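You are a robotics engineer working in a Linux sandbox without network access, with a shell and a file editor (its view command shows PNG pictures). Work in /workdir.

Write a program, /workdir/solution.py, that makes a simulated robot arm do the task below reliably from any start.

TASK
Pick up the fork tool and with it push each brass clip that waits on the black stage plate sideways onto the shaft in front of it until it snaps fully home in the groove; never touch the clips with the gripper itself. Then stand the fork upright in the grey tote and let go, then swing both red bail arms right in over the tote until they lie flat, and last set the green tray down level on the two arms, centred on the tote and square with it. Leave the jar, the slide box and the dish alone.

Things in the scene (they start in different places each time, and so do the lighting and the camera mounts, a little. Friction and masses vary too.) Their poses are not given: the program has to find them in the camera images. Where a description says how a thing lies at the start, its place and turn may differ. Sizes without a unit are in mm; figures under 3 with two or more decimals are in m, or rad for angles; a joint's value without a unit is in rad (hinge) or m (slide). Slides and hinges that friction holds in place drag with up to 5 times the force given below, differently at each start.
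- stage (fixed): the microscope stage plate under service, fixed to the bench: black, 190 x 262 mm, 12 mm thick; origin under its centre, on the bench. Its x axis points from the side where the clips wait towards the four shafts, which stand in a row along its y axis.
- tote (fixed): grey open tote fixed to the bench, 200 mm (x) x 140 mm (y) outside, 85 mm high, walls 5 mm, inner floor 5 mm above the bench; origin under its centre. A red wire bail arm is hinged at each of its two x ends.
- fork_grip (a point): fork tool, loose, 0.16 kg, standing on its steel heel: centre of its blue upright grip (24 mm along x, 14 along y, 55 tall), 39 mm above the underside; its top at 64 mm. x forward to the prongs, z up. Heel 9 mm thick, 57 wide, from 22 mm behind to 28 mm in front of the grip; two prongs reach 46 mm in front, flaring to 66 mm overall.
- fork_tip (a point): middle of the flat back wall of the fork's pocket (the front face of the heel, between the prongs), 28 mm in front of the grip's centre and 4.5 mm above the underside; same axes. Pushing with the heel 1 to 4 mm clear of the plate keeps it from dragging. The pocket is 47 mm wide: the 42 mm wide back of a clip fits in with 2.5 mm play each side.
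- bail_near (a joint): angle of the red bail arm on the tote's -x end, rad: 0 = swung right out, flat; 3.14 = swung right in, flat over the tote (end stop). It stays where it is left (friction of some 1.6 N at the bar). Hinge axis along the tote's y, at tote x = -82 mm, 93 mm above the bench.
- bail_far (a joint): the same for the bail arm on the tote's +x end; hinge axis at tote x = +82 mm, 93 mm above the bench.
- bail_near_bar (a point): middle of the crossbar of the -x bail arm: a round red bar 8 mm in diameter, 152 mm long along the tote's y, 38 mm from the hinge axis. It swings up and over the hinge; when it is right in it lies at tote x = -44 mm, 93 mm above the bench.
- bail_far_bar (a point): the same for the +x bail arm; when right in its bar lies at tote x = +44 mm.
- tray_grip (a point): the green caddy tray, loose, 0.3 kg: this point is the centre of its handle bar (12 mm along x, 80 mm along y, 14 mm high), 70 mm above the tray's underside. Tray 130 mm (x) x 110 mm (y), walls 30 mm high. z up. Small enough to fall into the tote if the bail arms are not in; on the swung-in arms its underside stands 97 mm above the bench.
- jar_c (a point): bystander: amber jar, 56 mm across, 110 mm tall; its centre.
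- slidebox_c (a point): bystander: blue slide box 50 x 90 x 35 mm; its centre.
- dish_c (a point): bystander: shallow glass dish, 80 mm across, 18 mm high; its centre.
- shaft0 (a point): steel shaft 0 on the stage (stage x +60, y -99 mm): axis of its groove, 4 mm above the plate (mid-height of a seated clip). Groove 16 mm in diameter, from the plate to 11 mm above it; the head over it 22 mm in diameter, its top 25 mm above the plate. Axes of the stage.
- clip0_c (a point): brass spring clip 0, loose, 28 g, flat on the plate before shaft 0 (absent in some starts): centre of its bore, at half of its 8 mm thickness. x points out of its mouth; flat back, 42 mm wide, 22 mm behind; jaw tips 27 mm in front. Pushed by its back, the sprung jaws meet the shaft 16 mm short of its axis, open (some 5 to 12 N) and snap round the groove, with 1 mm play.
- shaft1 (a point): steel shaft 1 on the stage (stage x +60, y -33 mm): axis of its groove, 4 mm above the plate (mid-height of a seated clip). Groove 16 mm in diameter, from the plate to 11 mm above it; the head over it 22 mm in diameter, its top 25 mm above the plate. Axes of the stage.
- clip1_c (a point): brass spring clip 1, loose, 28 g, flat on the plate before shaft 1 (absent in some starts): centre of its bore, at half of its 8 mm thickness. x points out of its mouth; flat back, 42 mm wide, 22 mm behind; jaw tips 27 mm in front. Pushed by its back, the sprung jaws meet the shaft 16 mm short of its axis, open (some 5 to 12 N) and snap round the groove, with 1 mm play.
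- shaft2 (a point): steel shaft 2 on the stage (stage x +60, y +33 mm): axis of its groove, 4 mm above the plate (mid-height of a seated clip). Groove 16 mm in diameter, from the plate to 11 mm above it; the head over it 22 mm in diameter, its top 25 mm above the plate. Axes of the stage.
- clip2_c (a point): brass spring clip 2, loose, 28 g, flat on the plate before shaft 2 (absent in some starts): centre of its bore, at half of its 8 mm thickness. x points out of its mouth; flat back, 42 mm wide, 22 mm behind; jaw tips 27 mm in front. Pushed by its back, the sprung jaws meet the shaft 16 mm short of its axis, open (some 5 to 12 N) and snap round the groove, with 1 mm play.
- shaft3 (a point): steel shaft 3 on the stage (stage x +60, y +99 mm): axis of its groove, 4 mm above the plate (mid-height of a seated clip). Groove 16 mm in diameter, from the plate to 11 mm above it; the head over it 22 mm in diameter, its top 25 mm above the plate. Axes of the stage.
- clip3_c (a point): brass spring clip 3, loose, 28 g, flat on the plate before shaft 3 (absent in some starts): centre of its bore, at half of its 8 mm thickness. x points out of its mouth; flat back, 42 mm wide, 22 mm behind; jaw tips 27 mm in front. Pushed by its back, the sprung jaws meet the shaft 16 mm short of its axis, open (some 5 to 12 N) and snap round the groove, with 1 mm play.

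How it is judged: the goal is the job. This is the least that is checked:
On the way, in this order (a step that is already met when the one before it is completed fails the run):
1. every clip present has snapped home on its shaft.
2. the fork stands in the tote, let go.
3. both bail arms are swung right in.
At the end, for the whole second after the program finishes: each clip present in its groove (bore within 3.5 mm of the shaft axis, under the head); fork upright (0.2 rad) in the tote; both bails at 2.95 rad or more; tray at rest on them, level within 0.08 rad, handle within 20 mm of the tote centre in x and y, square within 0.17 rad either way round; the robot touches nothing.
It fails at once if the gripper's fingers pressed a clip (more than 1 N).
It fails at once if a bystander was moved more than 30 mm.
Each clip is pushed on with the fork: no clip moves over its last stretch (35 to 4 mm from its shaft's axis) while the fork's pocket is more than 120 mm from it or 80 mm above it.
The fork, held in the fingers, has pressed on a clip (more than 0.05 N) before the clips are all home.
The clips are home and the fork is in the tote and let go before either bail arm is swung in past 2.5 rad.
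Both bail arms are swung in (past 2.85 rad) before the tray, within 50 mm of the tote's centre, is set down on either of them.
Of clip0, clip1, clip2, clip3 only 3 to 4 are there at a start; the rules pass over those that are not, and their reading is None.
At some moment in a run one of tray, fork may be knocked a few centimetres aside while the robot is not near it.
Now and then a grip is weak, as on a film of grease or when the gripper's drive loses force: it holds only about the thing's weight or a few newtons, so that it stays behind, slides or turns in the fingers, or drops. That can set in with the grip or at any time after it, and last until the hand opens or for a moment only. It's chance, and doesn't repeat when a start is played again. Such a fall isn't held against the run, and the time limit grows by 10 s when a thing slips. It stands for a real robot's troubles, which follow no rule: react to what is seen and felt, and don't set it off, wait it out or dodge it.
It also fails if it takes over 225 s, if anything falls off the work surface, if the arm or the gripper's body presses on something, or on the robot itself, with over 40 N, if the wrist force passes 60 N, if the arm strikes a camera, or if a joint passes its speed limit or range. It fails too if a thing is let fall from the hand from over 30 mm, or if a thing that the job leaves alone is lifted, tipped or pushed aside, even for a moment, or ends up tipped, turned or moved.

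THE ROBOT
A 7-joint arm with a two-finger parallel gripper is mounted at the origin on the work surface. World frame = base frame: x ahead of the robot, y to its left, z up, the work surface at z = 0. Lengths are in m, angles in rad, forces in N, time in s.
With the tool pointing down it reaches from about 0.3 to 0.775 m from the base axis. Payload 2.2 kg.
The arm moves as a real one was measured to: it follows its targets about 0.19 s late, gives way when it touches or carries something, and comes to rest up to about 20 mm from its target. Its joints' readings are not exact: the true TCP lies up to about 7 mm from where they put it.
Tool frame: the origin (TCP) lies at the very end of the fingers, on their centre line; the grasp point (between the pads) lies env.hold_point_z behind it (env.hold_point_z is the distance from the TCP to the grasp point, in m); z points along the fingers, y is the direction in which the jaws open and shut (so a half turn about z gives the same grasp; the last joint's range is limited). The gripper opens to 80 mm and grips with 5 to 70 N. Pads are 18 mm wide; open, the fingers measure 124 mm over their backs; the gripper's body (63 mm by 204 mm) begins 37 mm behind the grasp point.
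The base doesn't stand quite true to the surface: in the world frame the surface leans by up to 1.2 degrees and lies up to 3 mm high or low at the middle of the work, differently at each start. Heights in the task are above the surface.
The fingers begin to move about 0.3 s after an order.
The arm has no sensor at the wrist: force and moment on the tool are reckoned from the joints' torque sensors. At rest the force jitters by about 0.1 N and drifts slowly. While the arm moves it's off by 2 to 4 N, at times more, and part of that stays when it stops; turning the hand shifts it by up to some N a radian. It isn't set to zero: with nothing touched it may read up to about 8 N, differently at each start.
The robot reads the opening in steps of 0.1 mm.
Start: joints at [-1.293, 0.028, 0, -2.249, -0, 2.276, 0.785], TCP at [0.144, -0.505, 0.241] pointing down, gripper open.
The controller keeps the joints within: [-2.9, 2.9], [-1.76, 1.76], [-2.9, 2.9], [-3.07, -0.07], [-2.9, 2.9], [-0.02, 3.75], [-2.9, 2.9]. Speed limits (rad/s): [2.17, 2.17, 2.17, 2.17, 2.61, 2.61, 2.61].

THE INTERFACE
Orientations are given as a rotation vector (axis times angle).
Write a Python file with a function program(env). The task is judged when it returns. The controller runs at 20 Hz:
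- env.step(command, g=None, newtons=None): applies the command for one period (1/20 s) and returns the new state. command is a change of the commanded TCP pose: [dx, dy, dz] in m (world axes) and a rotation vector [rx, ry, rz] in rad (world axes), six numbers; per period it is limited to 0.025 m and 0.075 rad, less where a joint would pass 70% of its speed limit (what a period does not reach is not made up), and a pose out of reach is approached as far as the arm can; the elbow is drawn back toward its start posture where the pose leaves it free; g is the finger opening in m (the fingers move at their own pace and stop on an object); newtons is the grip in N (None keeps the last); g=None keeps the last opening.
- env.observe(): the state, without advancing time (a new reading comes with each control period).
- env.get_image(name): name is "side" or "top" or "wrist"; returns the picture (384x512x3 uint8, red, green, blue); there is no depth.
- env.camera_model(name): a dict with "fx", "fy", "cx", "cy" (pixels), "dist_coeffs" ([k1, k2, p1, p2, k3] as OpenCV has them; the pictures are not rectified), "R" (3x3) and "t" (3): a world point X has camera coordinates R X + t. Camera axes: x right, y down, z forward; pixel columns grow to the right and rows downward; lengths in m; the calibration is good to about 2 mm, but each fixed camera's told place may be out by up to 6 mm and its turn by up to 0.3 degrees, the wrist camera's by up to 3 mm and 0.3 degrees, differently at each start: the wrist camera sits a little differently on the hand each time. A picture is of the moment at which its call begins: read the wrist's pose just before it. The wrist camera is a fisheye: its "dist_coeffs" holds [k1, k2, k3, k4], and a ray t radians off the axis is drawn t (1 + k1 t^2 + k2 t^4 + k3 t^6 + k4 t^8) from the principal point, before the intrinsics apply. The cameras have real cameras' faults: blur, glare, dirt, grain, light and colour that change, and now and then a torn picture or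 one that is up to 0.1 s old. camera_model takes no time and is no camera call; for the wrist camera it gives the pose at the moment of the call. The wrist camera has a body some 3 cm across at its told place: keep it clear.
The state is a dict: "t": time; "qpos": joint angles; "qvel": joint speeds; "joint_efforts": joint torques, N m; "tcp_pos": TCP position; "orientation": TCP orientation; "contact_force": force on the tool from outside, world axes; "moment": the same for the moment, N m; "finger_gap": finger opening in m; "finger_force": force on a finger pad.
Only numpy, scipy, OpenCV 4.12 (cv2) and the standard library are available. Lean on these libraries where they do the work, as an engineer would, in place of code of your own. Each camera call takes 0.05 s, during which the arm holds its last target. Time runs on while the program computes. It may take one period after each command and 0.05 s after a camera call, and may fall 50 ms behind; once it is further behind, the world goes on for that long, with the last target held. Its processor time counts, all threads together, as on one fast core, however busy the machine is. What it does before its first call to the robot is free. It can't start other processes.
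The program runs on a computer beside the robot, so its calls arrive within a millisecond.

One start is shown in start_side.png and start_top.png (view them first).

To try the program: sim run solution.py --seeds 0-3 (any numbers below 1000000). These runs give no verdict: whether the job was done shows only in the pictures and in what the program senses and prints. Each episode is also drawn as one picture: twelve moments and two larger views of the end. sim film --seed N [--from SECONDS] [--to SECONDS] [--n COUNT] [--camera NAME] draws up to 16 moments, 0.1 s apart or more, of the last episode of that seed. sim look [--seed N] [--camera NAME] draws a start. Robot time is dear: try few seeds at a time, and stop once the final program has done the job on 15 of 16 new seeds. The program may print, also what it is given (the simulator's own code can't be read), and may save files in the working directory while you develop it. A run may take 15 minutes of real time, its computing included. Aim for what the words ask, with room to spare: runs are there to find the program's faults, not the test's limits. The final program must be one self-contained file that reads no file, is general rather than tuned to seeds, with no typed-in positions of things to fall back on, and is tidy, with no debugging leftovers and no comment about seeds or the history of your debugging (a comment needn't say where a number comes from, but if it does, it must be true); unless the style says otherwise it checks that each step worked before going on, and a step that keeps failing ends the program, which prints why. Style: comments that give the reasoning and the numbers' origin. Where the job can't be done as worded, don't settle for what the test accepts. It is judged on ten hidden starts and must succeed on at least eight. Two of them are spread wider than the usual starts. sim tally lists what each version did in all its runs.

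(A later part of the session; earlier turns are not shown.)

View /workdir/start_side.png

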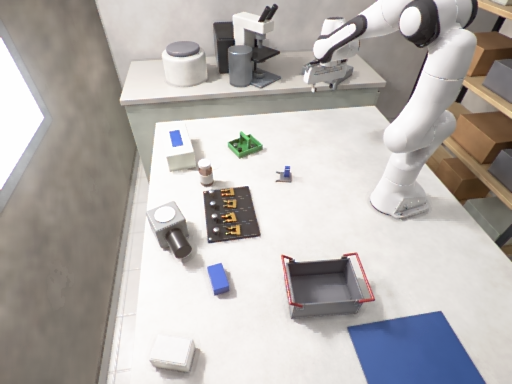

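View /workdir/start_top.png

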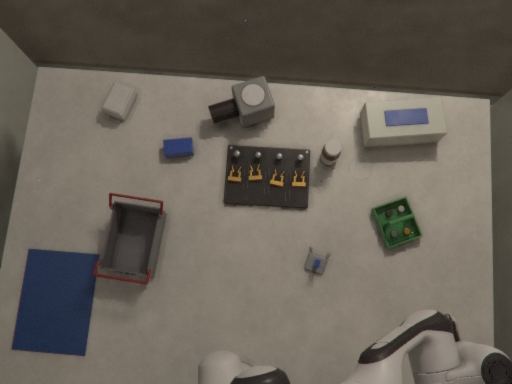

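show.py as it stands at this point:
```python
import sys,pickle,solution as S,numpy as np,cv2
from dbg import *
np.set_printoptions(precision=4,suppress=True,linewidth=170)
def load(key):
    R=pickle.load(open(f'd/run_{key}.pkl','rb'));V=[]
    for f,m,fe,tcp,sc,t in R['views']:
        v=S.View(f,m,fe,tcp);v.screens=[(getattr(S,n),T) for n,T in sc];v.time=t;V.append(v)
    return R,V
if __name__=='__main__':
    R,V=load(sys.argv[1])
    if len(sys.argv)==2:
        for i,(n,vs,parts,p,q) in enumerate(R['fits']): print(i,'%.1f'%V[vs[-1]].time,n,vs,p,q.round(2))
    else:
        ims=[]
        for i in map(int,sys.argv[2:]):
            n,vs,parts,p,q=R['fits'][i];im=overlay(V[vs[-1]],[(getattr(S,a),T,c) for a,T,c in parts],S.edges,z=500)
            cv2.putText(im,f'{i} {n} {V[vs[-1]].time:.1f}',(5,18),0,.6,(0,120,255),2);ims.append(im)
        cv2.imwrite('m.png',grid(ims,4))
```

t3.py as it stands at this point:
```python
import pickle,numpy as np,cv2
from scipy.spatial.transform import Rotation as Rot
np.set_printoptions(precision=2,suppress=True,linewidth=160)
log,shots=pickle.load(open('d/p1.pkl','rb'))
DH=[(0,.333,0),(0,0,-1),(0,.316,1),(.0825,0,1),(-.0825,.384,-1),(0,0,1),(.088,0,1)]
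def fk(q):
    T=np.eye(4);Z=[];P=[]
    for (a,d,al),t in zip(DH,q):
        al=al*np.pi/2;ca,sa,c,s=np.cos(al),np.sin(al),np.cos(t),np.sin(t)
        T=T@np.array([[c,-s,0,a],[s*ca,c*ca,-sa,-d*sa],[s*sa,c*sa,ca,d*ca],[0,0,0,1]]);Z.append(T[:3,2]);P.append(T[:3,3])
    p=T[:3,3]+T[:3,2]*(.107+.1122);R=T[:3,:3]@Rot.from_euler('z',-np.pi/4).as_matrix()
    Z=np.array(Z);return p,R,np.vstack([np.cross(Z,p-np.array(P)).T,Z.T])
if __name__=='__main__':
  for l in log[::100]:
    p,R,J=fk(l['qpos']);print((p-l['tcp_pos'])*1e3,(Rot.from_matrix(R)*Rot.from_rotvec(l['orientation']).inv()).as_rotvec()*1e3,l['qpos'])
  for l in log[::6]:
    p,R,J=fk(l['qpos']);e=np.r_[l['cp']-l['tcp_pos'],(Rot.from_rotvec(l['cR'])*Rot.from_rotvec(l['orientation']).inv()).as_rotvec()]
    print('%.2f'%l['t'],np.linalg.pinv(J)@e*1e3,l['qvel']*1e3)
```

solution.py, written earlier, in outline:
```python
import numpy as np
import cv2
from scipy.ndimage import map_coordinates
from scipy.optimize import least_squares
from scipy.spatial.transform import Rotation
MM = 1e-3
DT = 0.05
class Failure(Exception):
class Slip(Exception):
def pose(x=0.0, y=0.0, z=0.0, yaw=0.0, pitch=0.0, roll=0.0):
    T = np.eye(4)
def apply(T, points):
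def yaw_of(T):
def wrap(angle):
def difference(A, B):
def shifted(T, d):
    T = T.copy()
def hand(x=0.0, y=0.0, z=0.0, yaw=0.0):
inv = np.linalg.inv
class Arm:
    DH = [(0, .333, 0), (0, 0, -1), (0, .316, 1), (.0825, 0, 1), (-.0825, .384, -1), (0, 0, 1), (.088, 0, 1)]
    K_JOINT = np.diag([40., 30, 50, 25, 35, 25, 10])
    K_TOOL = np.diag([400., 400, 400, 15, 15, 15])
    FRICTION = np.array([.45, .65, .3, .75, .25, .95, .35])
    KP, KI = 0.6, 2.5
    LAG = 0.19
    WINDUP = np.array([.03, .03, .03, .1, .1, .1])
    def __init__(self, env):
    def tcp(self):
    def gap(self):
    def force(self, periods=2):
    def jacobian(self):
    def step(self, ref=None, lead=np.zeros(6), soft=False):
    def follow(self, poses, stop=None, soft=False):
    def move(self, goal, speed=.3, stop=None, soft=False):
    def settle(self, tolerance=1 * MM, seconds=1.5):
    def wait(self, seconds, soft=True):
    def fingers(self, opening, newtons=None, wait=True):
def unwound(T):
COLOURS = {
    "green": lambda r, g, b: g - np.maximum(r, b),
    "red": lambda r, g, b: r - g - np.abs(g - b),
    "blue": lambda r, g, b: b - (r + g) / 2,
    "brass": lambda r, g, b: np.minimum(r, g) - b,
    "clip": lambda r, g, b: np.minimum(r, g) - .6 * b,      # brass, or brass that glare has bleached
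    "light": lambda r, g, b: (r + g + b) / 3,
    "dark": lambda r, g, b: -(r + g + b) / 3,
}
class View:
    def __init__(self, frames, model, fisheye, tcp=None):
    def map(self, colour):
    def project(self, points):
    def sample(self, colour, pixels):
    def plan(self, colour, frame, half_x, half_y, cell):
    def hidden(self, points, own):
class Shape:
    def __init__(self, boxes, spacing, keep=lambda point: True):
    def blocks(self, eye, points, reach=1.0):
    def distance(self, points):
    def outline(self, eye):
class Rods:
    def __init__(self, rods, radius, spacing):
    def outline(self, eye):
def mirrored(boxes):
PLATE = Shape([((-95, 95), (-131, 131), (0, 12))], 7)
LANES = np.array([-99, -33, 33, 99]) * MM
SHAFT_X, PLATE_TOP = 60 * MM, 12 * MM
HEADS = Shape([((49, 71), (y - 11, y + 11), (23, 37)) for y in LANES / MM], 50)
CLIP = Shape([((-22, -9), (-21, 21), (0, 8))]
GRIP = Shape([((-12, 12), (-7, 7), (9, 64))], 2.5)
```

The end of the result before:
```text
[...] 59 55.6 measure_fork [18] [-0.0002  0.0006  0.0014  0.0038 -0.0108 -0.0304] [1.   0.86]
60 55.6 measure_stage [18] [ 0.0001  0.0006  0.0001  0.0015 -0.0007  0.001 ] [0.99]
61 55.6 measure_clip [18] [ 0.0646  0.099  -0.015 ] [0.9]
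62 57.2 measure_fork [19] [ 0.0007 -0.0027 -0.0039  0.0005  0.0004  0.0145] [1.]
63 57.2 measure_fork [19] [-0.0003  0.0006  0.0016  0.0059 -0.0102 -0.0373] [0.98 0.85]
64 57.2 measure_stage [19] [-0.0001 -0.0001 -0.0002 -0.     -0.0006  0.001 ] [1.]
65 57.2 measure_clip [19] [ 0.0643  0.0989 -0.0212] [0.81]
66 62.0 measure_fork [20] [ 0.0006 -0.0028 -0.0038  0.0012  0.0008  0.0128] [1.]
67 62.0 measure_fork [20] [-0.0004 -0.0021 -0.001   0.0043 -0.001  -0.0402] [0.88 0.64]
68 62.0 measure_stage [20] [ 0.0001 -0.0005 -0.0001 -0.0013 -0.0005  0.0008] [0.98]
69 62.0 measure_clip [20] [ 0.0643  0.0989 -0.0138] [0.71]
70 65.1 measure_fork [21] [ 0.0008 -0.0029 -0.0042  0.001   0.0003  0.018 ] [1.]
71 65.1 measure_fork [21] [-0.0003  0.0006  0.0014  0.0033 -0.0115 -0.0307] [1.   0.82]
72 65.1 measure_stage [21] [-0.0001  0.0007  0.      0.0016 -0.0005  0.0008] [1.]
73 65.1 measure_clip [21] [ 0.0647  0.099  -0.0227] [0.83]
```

```bash
cd /workdir; python3 show.py 390536 19 20 21 25 27 29 33 35 47 48 49 53 55 57 59 61
```

View /workdir/m.png

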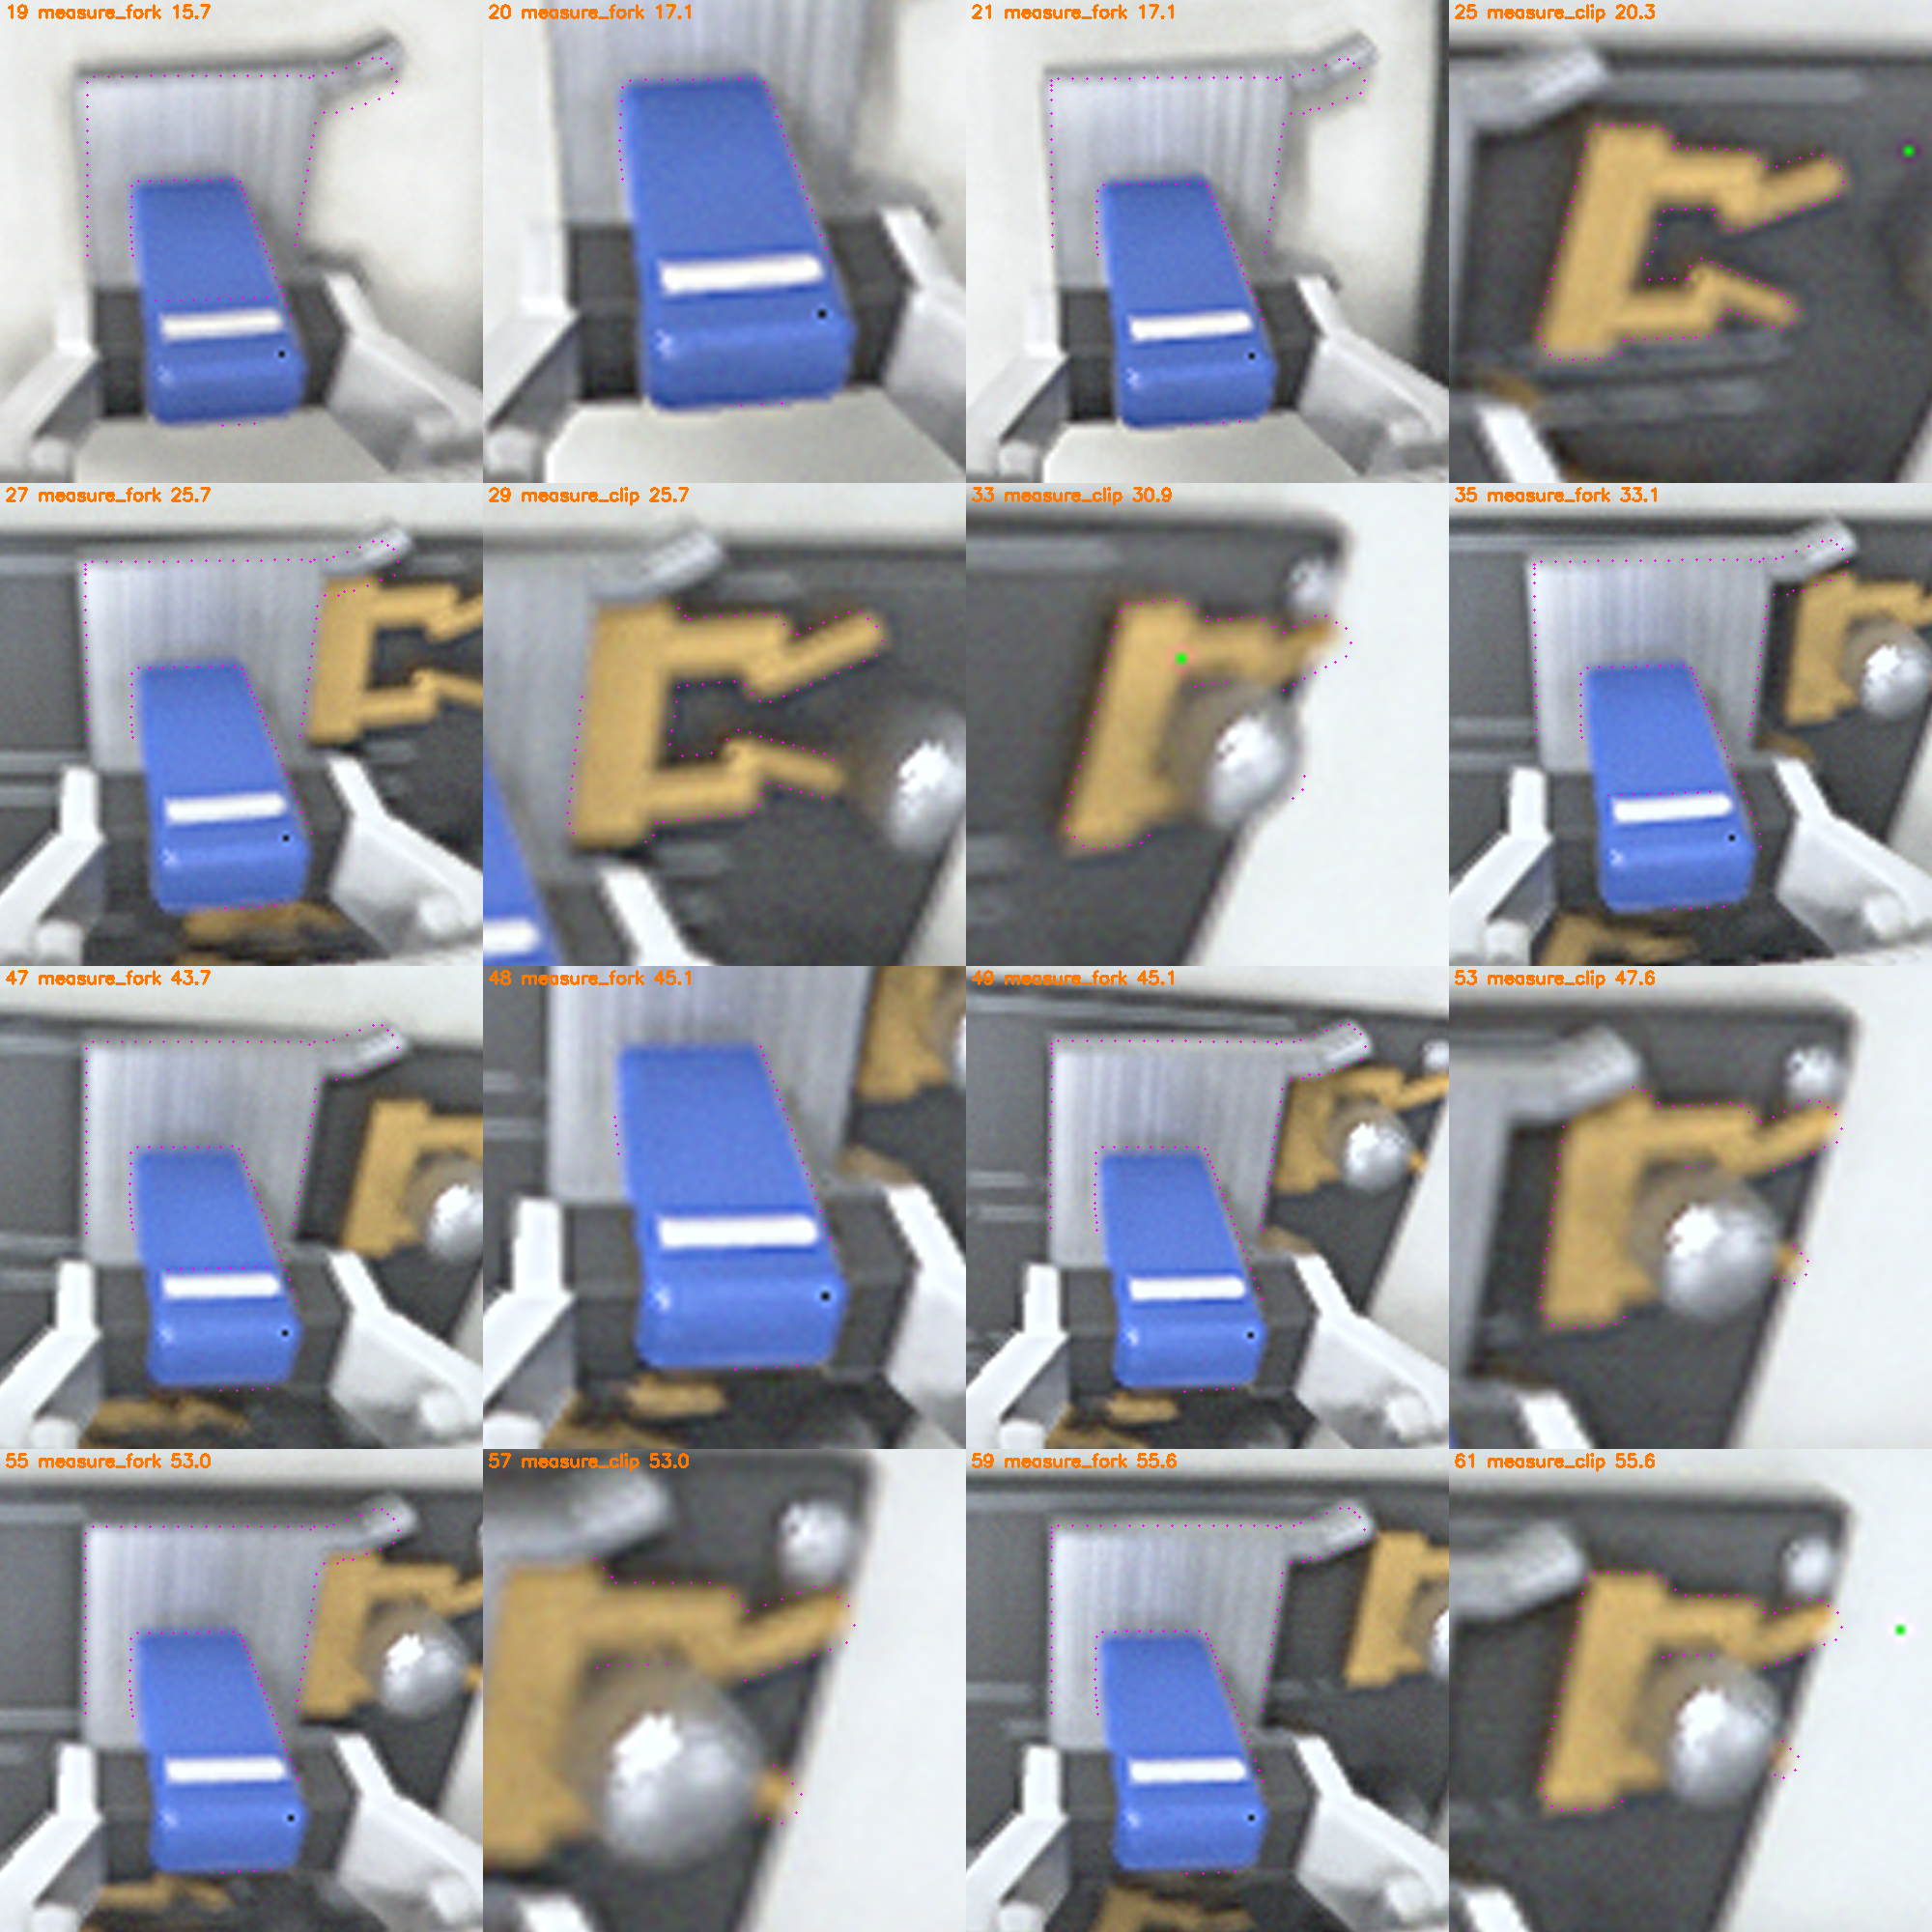

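```bash
cd /workdir; cat > t10.py <<'E'
from show import *
R,V=load(390536)
ims=[]
for i in (3,24,28,32,52,60):
    n,vs,parts,p,q=R['fits'][i];print(i,parts[0][1][:3,3],parts[0][1][:3,2]);ims.append(overlay(V[vs[-1]],[(getattr(S,a),T,c) for a,T,c in parts],S.edges,z=700))
cv2.imwrite('m.png',grid(ims,3))
for s,ref,c,I in R['log']:
    if 20.3<s['t']<29 and round(s['t']*20)%2==0: print('%.2f'%s['t'],(s['tcp_pos']*1e3).round(1),((ref[:3,3]-s['tcp_pos'])*1e3).round(1),s['contact_force'].round(1),round(s['finger_gap']*1e3,1),round(s['finger_force']))
E
python3 t10.py
```

View /workdir/m.png

```text
3 [ 0.6235 -0.124  -0.0016] [0.0116 0.0031 0.9999]
24 [ 0.6256 -0.1229  0.0009] [0.0112 0.0024 0.9999]
28 [ 0.6266 -0.1229  0.0006] [0.0103 0.0015 0.9999]
32 [ 0.6263 -0.1226  0.0009] [0.0101 0.0011 0.9999]
52 [ 0.6266 -0.1237  0.0004] [ 0.0095 -0.0001  1.    ]
60 [ 0.6267 -0.1234  0.0003] [ 0.0081 -0.0021  1.    ]
20.60 [565.5 -14.3  66.1] [-0.6 -0.1  0.3] [ -3.  -12.5  -4.1] 23.5 69
20.70 [564.8 -14.7  66.6] [ 2.2 -0.2  0.6] [ -3.7 -12.2  -5.3] 23.5 69
20.80 [567.4 -15.6  69.2] [ 2.2  0.1 -0.9] [ -5.  -12.3  -4.5] 23.5 69
20.90 [570.8 -16.4  71.6] [ 0.   0.5 -2.8] [ -5.2 -12.9  -4.5] 23.5 69
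21.00 [572.1 -16.5  71.4] [-1.2  0.6 -3.2] [ -5.6 -12.5  -4. ] 23.5 69
21.10 [571.8 -16.3  68.6] [-1.   0.4 -1.9] [ -5.1 -12.7  -3.4] 23.5 69
21.20 [570.7 -15.9  64.5] [ 0.1 -0.   0.3] [ -5.2 -12.4  -2.6] 23.5 69
21.30 [569.7 -15.7  60.7] [ 1.1 -0.2  2.1] [ -5.4 -11.6  -3.3] 23.5 69
21.40 [569.4 -15.7  58.1] [ 1.3 -0.2  2.6] [ -4.6 -11.9  -2.5] 23.5 69
21.50 [569.5 -16.   56.9] [1.2 0.1 1.8] [ -4.7 -11.4  -3.3] 23.5 69
21.60 [569.7 -16.3  56.3] [1.1 0.3 0.5] [ -4.3 -11.8  -3.5] 23.5 69
21.70 [569.7 -16.2  55.2] [ 1.   0.3 -0.5] [ -4.7 -11.9  -3.7] 23.5 69
21.80 [569.4 -16.   53.2] [ 1.2  0.  -0.5] [ -3.9 -11.4  -3.3] 23.5 69
21.90 [570.  -15.7  52.2] [-0.6 -0.  -0.1] [ -5.1 -11.9  -0.3] 23.5 69
22.00 [570.3 -15.9  52.5] [-0.5  0.1  0.4] [ -5.  -12.   -3.3] 23.5 69
22.10 [570.4 -16.3  53.3] [-0.1  0.4  0.6] [ -5.  -12.2  -3.6] 23.5 69
22.20 [571.1 -16.5  54.4] [-0.4  0.5  0.2] [ -4.9 -12.2  -4.3] 23.5 69
22.30 [572.  -16.4  54.8] [-1.3  0.5 -0.2] [ -5.  -12.   -4.2] 23.5 69
22.40 [571.7 -16.3  54.3] [-1.   0.4  0.3] [ -5.4 -11.7  -4.3] 23.5 69
22.50 [571.2 -16.   54.1] [-0.5  0.1  0.5] [ -4.2 -11.9  -4. ] 23.5 69
22.60 [570.6 -15.8  53.9] [ 0.1 -0.1  0.7] [ -4.5 -12.3  -4.2] 23.5 69
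22.70 [570.5 -15.7  53.9] [ 0.2 -0.2  0.7] [ -4.3 -12.4  -4.5] 23.5 69
22.80 [570.5 -15.8  53.9] [ 0.5 -0.1  0.7] [ -4.3 -12.1  -4.4] 23.5 69
22.90 [571.1 -16.2  54.8] [ 1.4  0.2 -0.2] [ -4.7 -11.9  -4.5] 23.5 69
23.00 [573.6 -16.7  57. ] [ 1.5  0.4 -2.5] [ -5.2 -13.7  -3.6] 23.5 69
23.10 [577.6 -16.9  59.1] [ 0.5  0.4 -4.6] [ -5.2 -13.8  -3.7] 23.5 69
23.20 [581.5 -17.   59.3] [-0.4  0.2 -4.8] [ -6.6 -12.4  -4.2] 23.5 69
23.30 [584.3 -17.   57.5] [-0.3  0.1 -3. ] [ -5.7 -12.1  -3.7] 23.5 69
23.40 [586.8 -17.1  55.2] [ 0.1 -0.1 -0.8] [ -5.7 -12.5  -4.1] 23.5 69
23.50 [589.9 -17.5  54. ] [-0.3  0.1  0.4] [ -5.6 -12.2  -3.8] 23.5 69
23.60 [592.6 -17.8  53.8] [-1.5  0.3  0.6] [ -4.6 -13.4  -4.4] 23.5 69
23.70 [593.  -17.8  53.8] [-1.4  0.2  0.5] [ -6.  -13.8  -4. ] 23.5 69
23.80 [593.4 -17.7  54.1] [-0.5 -0.1  0.2] [ -5.9 -13.7  -4.6] 23.5 69
23.90 [594.7 -18.   55.2] [ 0.3 -0.1 -0.8] [ -5.7 -13.2  -5.2] 23.5 69
24.00 [597.4 -18.5  56.2] [ 0.   0.  -1.9] [ -5.9 -13.1  -5.5] 23.5 69
24.10 [600.6 -19.1  56.5] [-0.8  0.3 -2.2] [ -4.7 -13.1  -5.3] 23.5 69
24.20 [603.5 -19.6  55.7] [-1.2  0.3 -1.4] [ -4.6 -13.3  -4.2] 23.5 69
24.30 [605.7 -19.8  54.3] [-1.1  0.2 -0.1] [ -4.7 -13.6  -4.3] 23.5 69
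24.40 [607.8 -20.   53.3] [-1.  -0.   0.9] [ -4.8 -13.9  -3.4] 23.5 69
24.50 [609.4 -20.1  53. ] [-1.4 -0.   1.2] [ -5.5 -13.3  -3.9] 23.5 69
24.60 [609.6 -20.4  53.1] [-1.3  0.1  1.1] [ -5.6 -12.6  -3.7] 23.5 69
24.70 [609.6 -20.3  53.1] [-1.3  0.   1.1] [ -5.8 -12.6  -3.7] 23.5 69
24.80 [609.6 -20.1  53.1] [-1.3 -0.1  1.1] [ -5.7 -12.2  -3.4] 23.5 69
24.90 [609.6 -20.   53.1] [-1.3 -0.2  1.1] [ -5.8 -12.7  -3.6] 23.5 69
25.00 [609.6 -20.   53.1] [-1.3 -0.2  1.1] [ -5.9 -12.7  -3.7] 23.5 69
25.10 [609.6 -20.2  53. ] [-1.3 -0.   1.1] [ -5.9 -12.8  -3.8] 23.5 69
25.20 [609.5 -20.3  53.1] [-1.3  0.1  1.1] [ -5.7 -12.6  -4. ] 23.5 69
25.30 [609.5 -20.3  53.1] [-1.3  0.1  1.1] [ -5.7 -12.6  -4. ] 23.5 69
25.40 [609.4 -20.3  53.1] [-1.1  0.1  1.1] [ -5.4 -12.8  -4. ] 23.5 69
25.50 [609.2 -20.3  53.3] [-0.9  0.1  0.9] [ -5.5 -12.4  -3.8] 23.5 69
25.60 [609.  -20.3  53.5] [-0.8  0.1  0.7] [ -5.3 -12.9  -3.8] 23.5 69
25.70 [608.9 -20.3  53.8] [-0.7  0.1  0.4] [ -5.3 -12.9  -3.5] 23.5 69
26.00 [609.  -20.2  53.8] [-0.7 -0.   0.4] [ -5.1 -12.7  -3.5] 23.5 69
26.10 [608.9 -20.3  53.8] [-0.3 -0.3  0.4] [ -5.2 -12.8  -3.3] 23.5 69
26.20 [609.  -21.1  53.9] [ 0.4 -0.5  0.2] [ -5.6 -13.1  -4.1] 23.5 69
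26.30 [609.5 -22.9  54.4] [ 1.   0.  -0.4] [ -5.3 -12.6  -5.2] 23.5 69
26.40 [610.4 -24.5  55.3] [ 0.9  0.7 -1.3] [ -6.2 -13.   -4.6] 23.5 69
26.50 [611.1 -25.   55.8] [ 0.5  0.8 -1.9] [ -6.1 -13.4  -4.1] 23.5 69
26.60 [611.2 -25.   55.7] [ 1.1  0.7 -1.8] [ -6.4 -13.6  -4.6] 23.5 69
26.70 [612.  -25.   55.6] [ 1.7  0.6 -1.7] [ -6.6 -13.2  -4.7] 23.5 69
26.80 [614.2 -25.2  55.6] [ 1.4  0.6 -1.7] [ -5.7 -13.9  -4.3] 23.5 69
26.90 [617.2 -25.3  55.4] [ 0.4  0.7 -1.6] [ -6.3 -14.2  -4.3] 23.5 69
27.00 [620.  -25.5  54.9] [-0.4  0.7 -1.1] [ -6.1 -12.7  -3.9] 23.5 69
27.10 [622.2 -25.6  54.2] [-0.6  0.6 -0.4] [ -4.9 -12.8  -4.7] 23.5 69
27.20 [624.1 -25.7  53.7] [-0.5  0.6  0.1] [ -5.5 -12.6  -4.4] 23.5 69
27.30 [626.  -25.7  53.6] [-0.4  0.5  0.1] [ -4.7 -12.7  -5.3] 23.5 69
27.40 [628.  -25.9  53.9] [-0.5  0.5 -0.2] [ -4.6 -12.7  -4.8] 23.5 69
27.50 [629.7 -25.9  54. ] [-0.2  0.4 -0.3] [ -5.6 -12.5  -4.2] 23.5 69
27.60 [631.2 -26.1  54. ] [ 0.3  0.4 -0.3] [ -6.5 -12.6  -3.7] 23.5 69
27.70 [632.7 -26.2  53.8] [ 0.8  0.3 -0.2] [ -7.2 -12.9  -4. ] 23.5 69
27.80 [634.3 -26.3  53.7] [ 1.2  0.2 -0. ] [ -8.  -13.4  -3.7] 23.5 69
27.90 [636.8 -26.3  53.7] [ 0.7  0.2 -0. ] [ -7.3 -12.6  -4.2] 23.5 69
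28.00 [640.3 -26.5  53.7] [-0.8  0.2 -0.1] [ -6.7 -12.6  -4. ] 23.5 69
28.10 [643.8 -26.7  53.9] [-2.3  0.3 -0.3] [ -5.4 -12.6  -3.6] 23.5 69
28.20 [645.9 -26.8  53.8] [-2.8  0.1  0.1] [ -5.5 -12.5  -3.7] 23.5 69
28.30 [644.3 -26.8  52.8] [-4.4  0.3  1.1] [ -4.3 -12.3  -3.8] 23.5 69
28.40 [640.9 -26.5  52.2] [-6.7  0.5  1.7] [ -2.  -12.6  -1.6] 23.5 69
28.50 [633.3 -26.   52.3] [-6.7  0.6  1.7] [ -2.5 -13.1  -2.6] 23.5 69
28.60 [623.  -25.2  52.3] [-4.1  0.4  1.7] [ -2.9 -12.3  -4. ] 23.5 70
28.70 [612.9 -24.2  52.6] [-1.5  0.   1.5] [ -3.4 -11.8  -3.9] 23.5 69
28.80 [603.9 -23.2  52.7] [-0.2 -0.4  1.4] [ -3.9 -11.8  -4.2] 23.5 69
28.90 [595.9 -22.4  52.8] [ 0.1 -0.6  1.4] [ -4.2 -13.2  -3.5] 23.5 69
```

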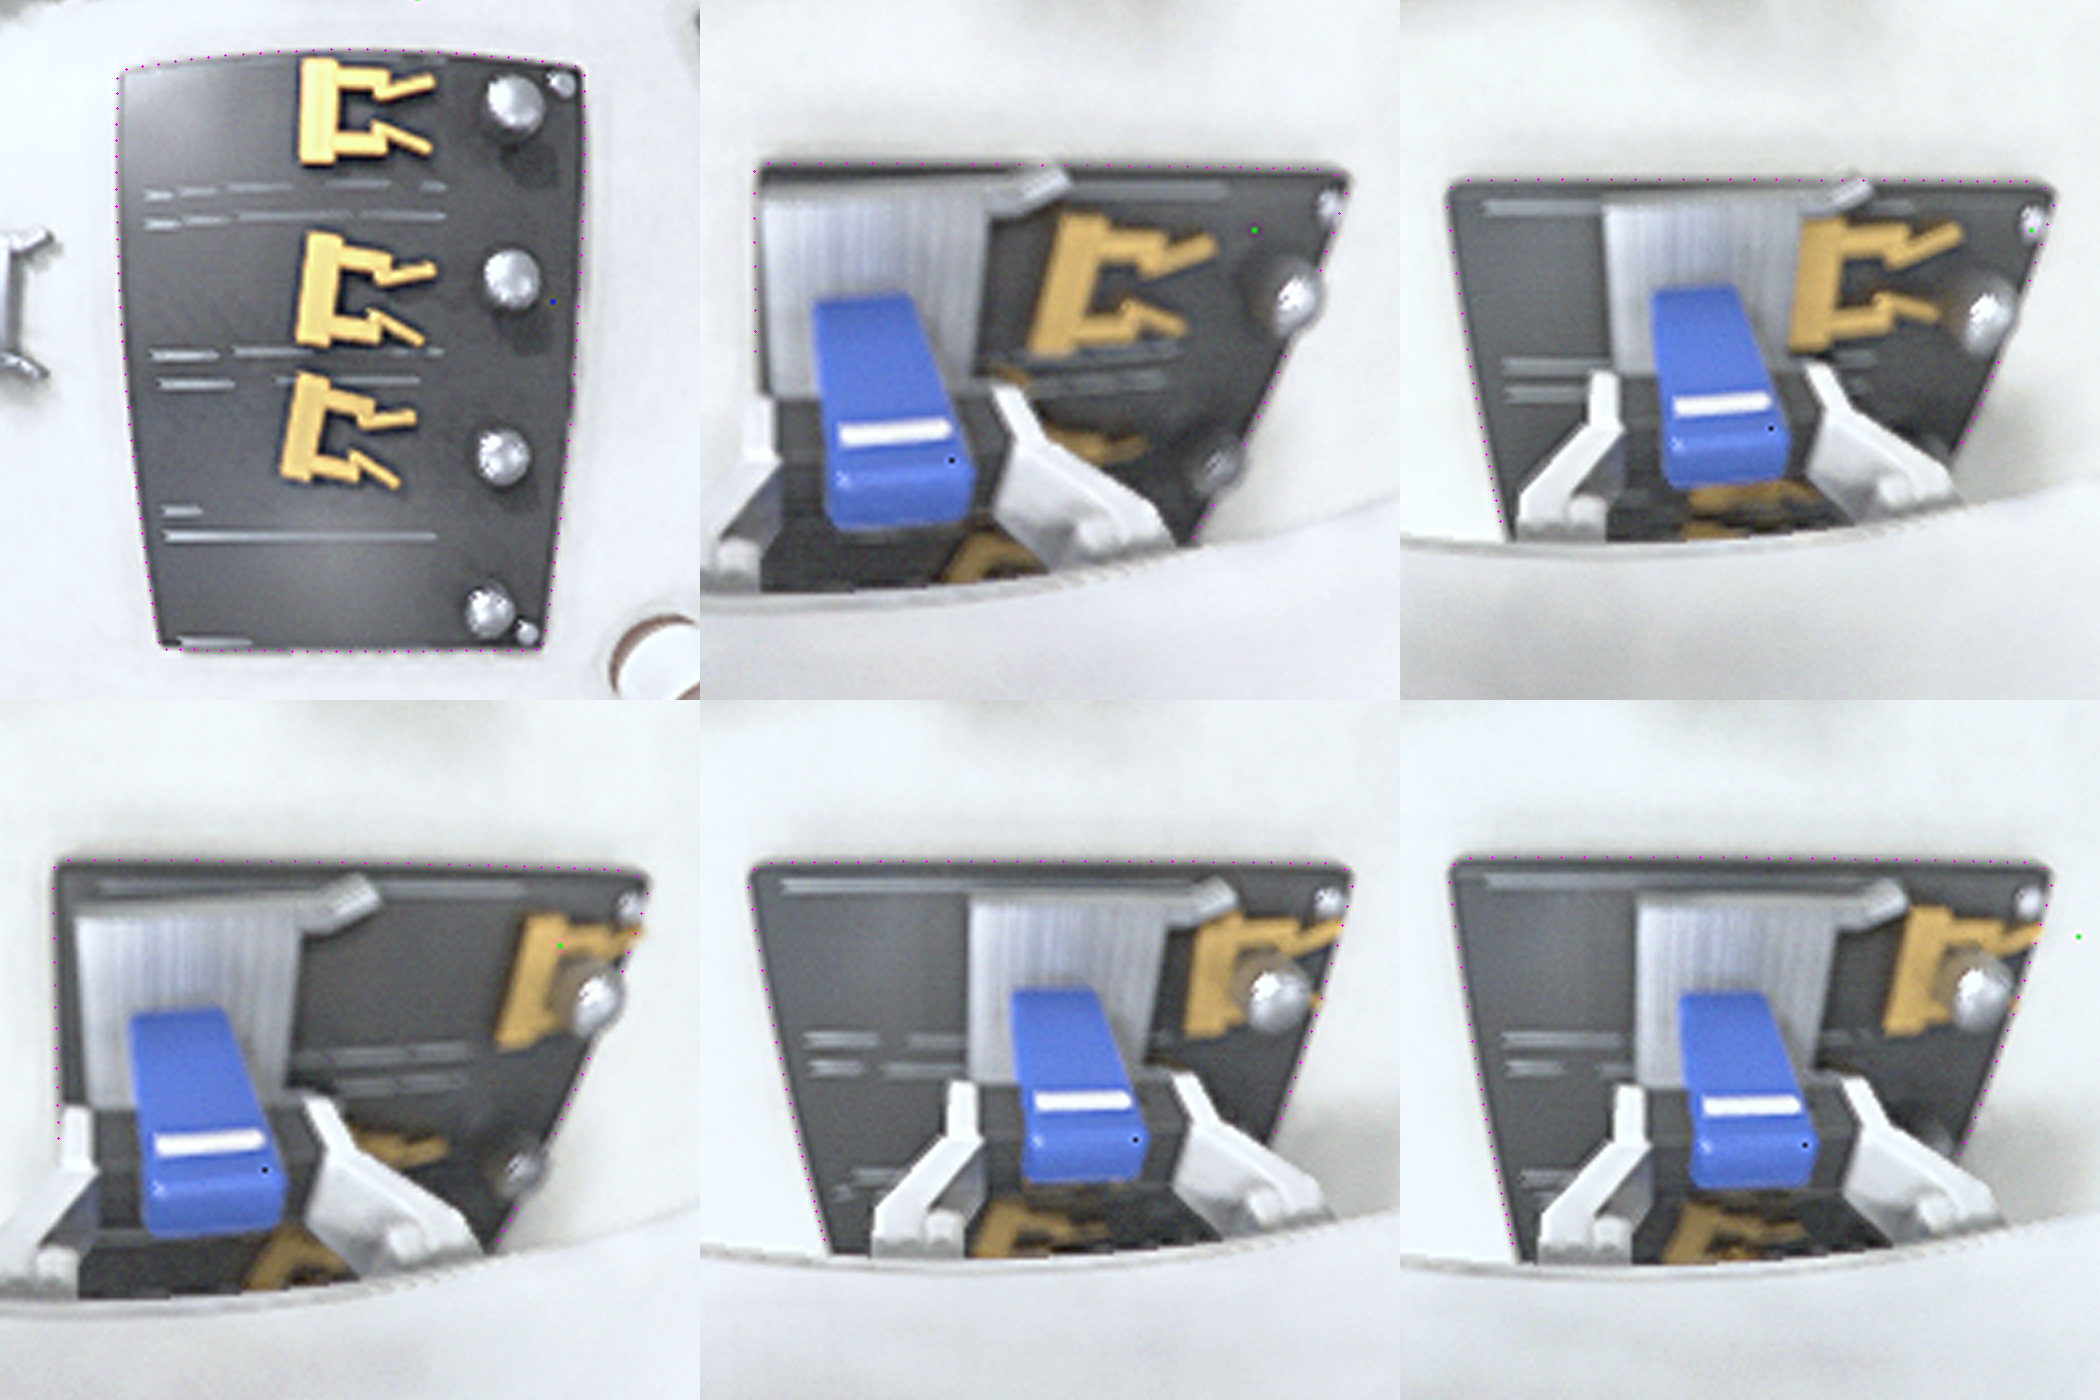

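```bash
cd /workdir; cat > t11.py <<'E'
from show import *
from solution import *
R,V=load(390536)
St={vs[-1]:parts[0][1] for n,vs,parts,p,q in R['fits'] if n=='measure_stage'}
for k,c in ((3,(.004,.102,-.03)),(8,(.009,.1,-.03)),(10,(.064,.099,.04)),(16,(.064,.099,.04)),(18,(.064,.099,0))):
    p,q=fit([V[k]],lambda p:[(CLIP,St[k]@pose(*p),'clip')],[c[0],c[1],.012,c[2]],[.01,.01,.01,.2],(3,3,2,2,2));print(k,p,q)
class Ring:
    def __init__(s,r):
        a=np.linspace(0,6.28,40);s.o=np.c_[np.cos(a),np.sin(a),0*a];s.t=np.c_[-np.sin(a),np.cos(a),0*a];s.r=r
    def outline(s,e): return s.o*s.r,s.t,s.o
ims=[]
for k in (3,8,16,18):
    v=V[k];v.screens=[]
    parts=[(Ring(.011),St[k]@pose(.06,y,z),'x') for y in LANES for z in (.037,)]+[(CLIP,St[k]@pose(.06,.099,.012),'x')]*(k>8)
    c=v.project(apply(St[k],[.05,.09,.02]))
    ims.append(overlay(v,parts,edges,(c[0]-50,c[1]-45,100,100),8))
cv2.imwrite('m.png',grid(ims,2))
E
python3 t11.py
cat > t12.py <<'E'
import pickle,sys,numpy as np
from t3 import fk
from scipy.spatial.transform import Rotation as Rot
np.set_printoptions(precision=2,suppress=True,linewidth=170)
def prep(L):
    t=np.array([s['t'] for s,*_ in L]);q=np.array([s['qpos'] for s,*_ in L]);v=np.array([s['qvel'] for s,*_ in L]);qc=[];Js=[]
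    for s,ref,c,I in L:
        x=s['qpos'].copy()
        for i in range(3):
            p,R,J=fk(x)
            if i==0:Js.append(J)
            x+=np.linalg.pinv(J)@np.r_[c[:3,3]-p,Rot.from_matrix(c[:3,:3]@R.T).as_rotvec()]
        qc.append(x)
    return t,q,v,np.array(qc),np.array(Js)
if __name__=='__main__':
 for key in sys.argv[1:]:
  t,q,v,qc,Js=prep(pickle.load(open(f'd/run_{key}.pkl','rb'))['log'])
  a=np.gradient(v,t,axis=0);Jt=Js[:,:3];Jr=Js[:,3:]
  f=lambda J,x:np.einsum('nij,nik,nk->nj',J,J,x)
  for T in (.025,.05,.075):
    e=np.stack([np.interp(t-T,t,qc[:,j]) for j in range(7)],1)-q
    tau=e*[40,30,50,25,35,25,10]+400*f(Jt,e)+15*f(Jr,e)
    for j in range(7):
        mv=(abs(v[:,j])>.006)&(abs(v).max(1)<.25)
        A=np.c_[v[:,j],f(Jt,v)[:,j],f(Jr,v)[:,j],a[:,j],f(Jt,a)[:,j],np.sign(v[:,j]),np.ones(len(t))][mv];b=tau[mv,j]
        c=np.linalg.lstsq(A,b,rcond=None)[0]
        A2=np.c_[A,e[mv,j],f(Jr,e)[mv,j]];c2=np.linalg.lstsq(A2,b,rcond=None)[0]
        print(T,j+1,mv.sum(),c,'%.2f'%np.std(A@c-b),c2[5:],'%.2f'%np.std(A2@c2-b))
E
python3 t12.py 390536
```

View /workdir/m.png

```text
3 [ 0.0044  0.1007  0.0161 -0.0266] [0.9912]
8 [ 0.0077  0.1007  0.014  -0.0331] [1.]
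10 [0.0669 0.0999 0.013  0.0459] [0.6984]
16 [0.0635 0.0998 0.0127 0.0478] [0.8571]
18 [ 0.0645  0.0991  0.0122 -0.0168] [0.8806]
0.025 1 163 [-5.22 53.87  3.78 -1.44 11.03  0.61  0.2 ] 0.61 [ 0.24  0.02 59.82 19.96] 0.43
0.025 2 429 [ 8.13 46.95 -5.77  1.38  5.16  0.84 -2.12] 0.97 [-0.11 -0.76 65.36 -0.62] 0.66
0.025 3 122 [-7.99 50.85  5.02  1.13  5.79  0.3   0.07] 0.60 [ 0.11  0.24 47.27 17.82] 0.39
0.025 4 446 [12.01 12.46  6.93  0.78  3.7   0.95  0.28] 0.85 [ 0.29  0.81 44.59 27.35] 0.53
0.025 5 111 [ 6.96 57.72  3.2   0.2   4.97  0.42 -0.32] 0.25 [-0.03  0.08 38.88 14.42] 0.05
0.025 6 440 [ 5.5  80.84 -5.75  0.34  3.37  0.69  0.45] 0.51 [ 0.07 -0.04 -0.44 47.38] 0.24
0.025 7 119 [ 1.04  0.    2.7   0.16 -0.    0.42  0.24] 0.12 [-0.  0. 10. 15.] 0.00
0.05 1 163 [-5.15 55.53  3.45 -0.67  8.04  0.61  0.17] 0.39 [ 0.36  0.05 38.79  9.01] 0.30
0.05 2 429 [ 7.68 44.   -3.12  1.14  4.45  0.85 -2.11] 0.90 [-0.05 -0.81 61.5   2.91] 0.62
0.05 3 122 [-8.52 45.3   5.66  0.46  5.3   0.25  0.03] 0.55 [ 0.06  0.2  54.41 11.32] 0.27
0.05 4 446 [10.37 15.97  7.21  0.41  3.64  0.99  0.28] 0.80 [ 0.33  0.78 44.49 30.54] 0.50
0.05 5 111 [ 6.55 43.76  2.66  0.1   4.43  0.43 -0.32] 0.26 [-0.04  0.07 39.02 14.37] 0.04
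0.05 6 440 [ 5.82 77.01 -6.06  0.23  3.46  0.74  0.45] 0.50 [ 0.08 -0.07 -2.35 51.49] 0.22
0.05 7 119 [ 1.09  0.    2.17  0.09 -0.    0.43  0.24] 0.10 [-0. -0. 10. 15.] 0.00
0.075 1 163 [-4.86 54.44  2.87 -0.14  5.57  0.55  0.18] 0.34 [ 0.36  0.07 30.77  3.76] 0.28
0.075 2 429 [ 6.54 39.25 -0.98  0.87  3.75  0.89 -2.09] 0.85 [ 0.04 -0.85 57.14  7.16] 0.60
0.075 3 122 [-9.79 41.56  5.53  0.13  4.48  0.25  0.01] 0.58 [ 0.05  0.19 57.95 10.48] 0.28
0.075 4 446 [ 8.94 15.29  7.17  0.11  3.41  0.99  0.27] 0.77 [ 0.31  0.74 46.71 36.6 ] 0.48
0.075 5 111 [ 5.48 32.31  2.36 -0.13  3.18  0.43 -0.33] 0.25 [-0.04  0.07 39.23 14.01] 0.04
0.075 6 440 [ 5.81 71.66 -5.8   0.16  3.6   0.74  0.44] 0.47 [ 0.1  -0.09 -4.91 55.21] 0.19
0.075 7 119 [ 1.24  0.    1.89  0.05 -0.    0.4   0.23] 0.08 [ 0. -0. 10. 15.] 0.00
```

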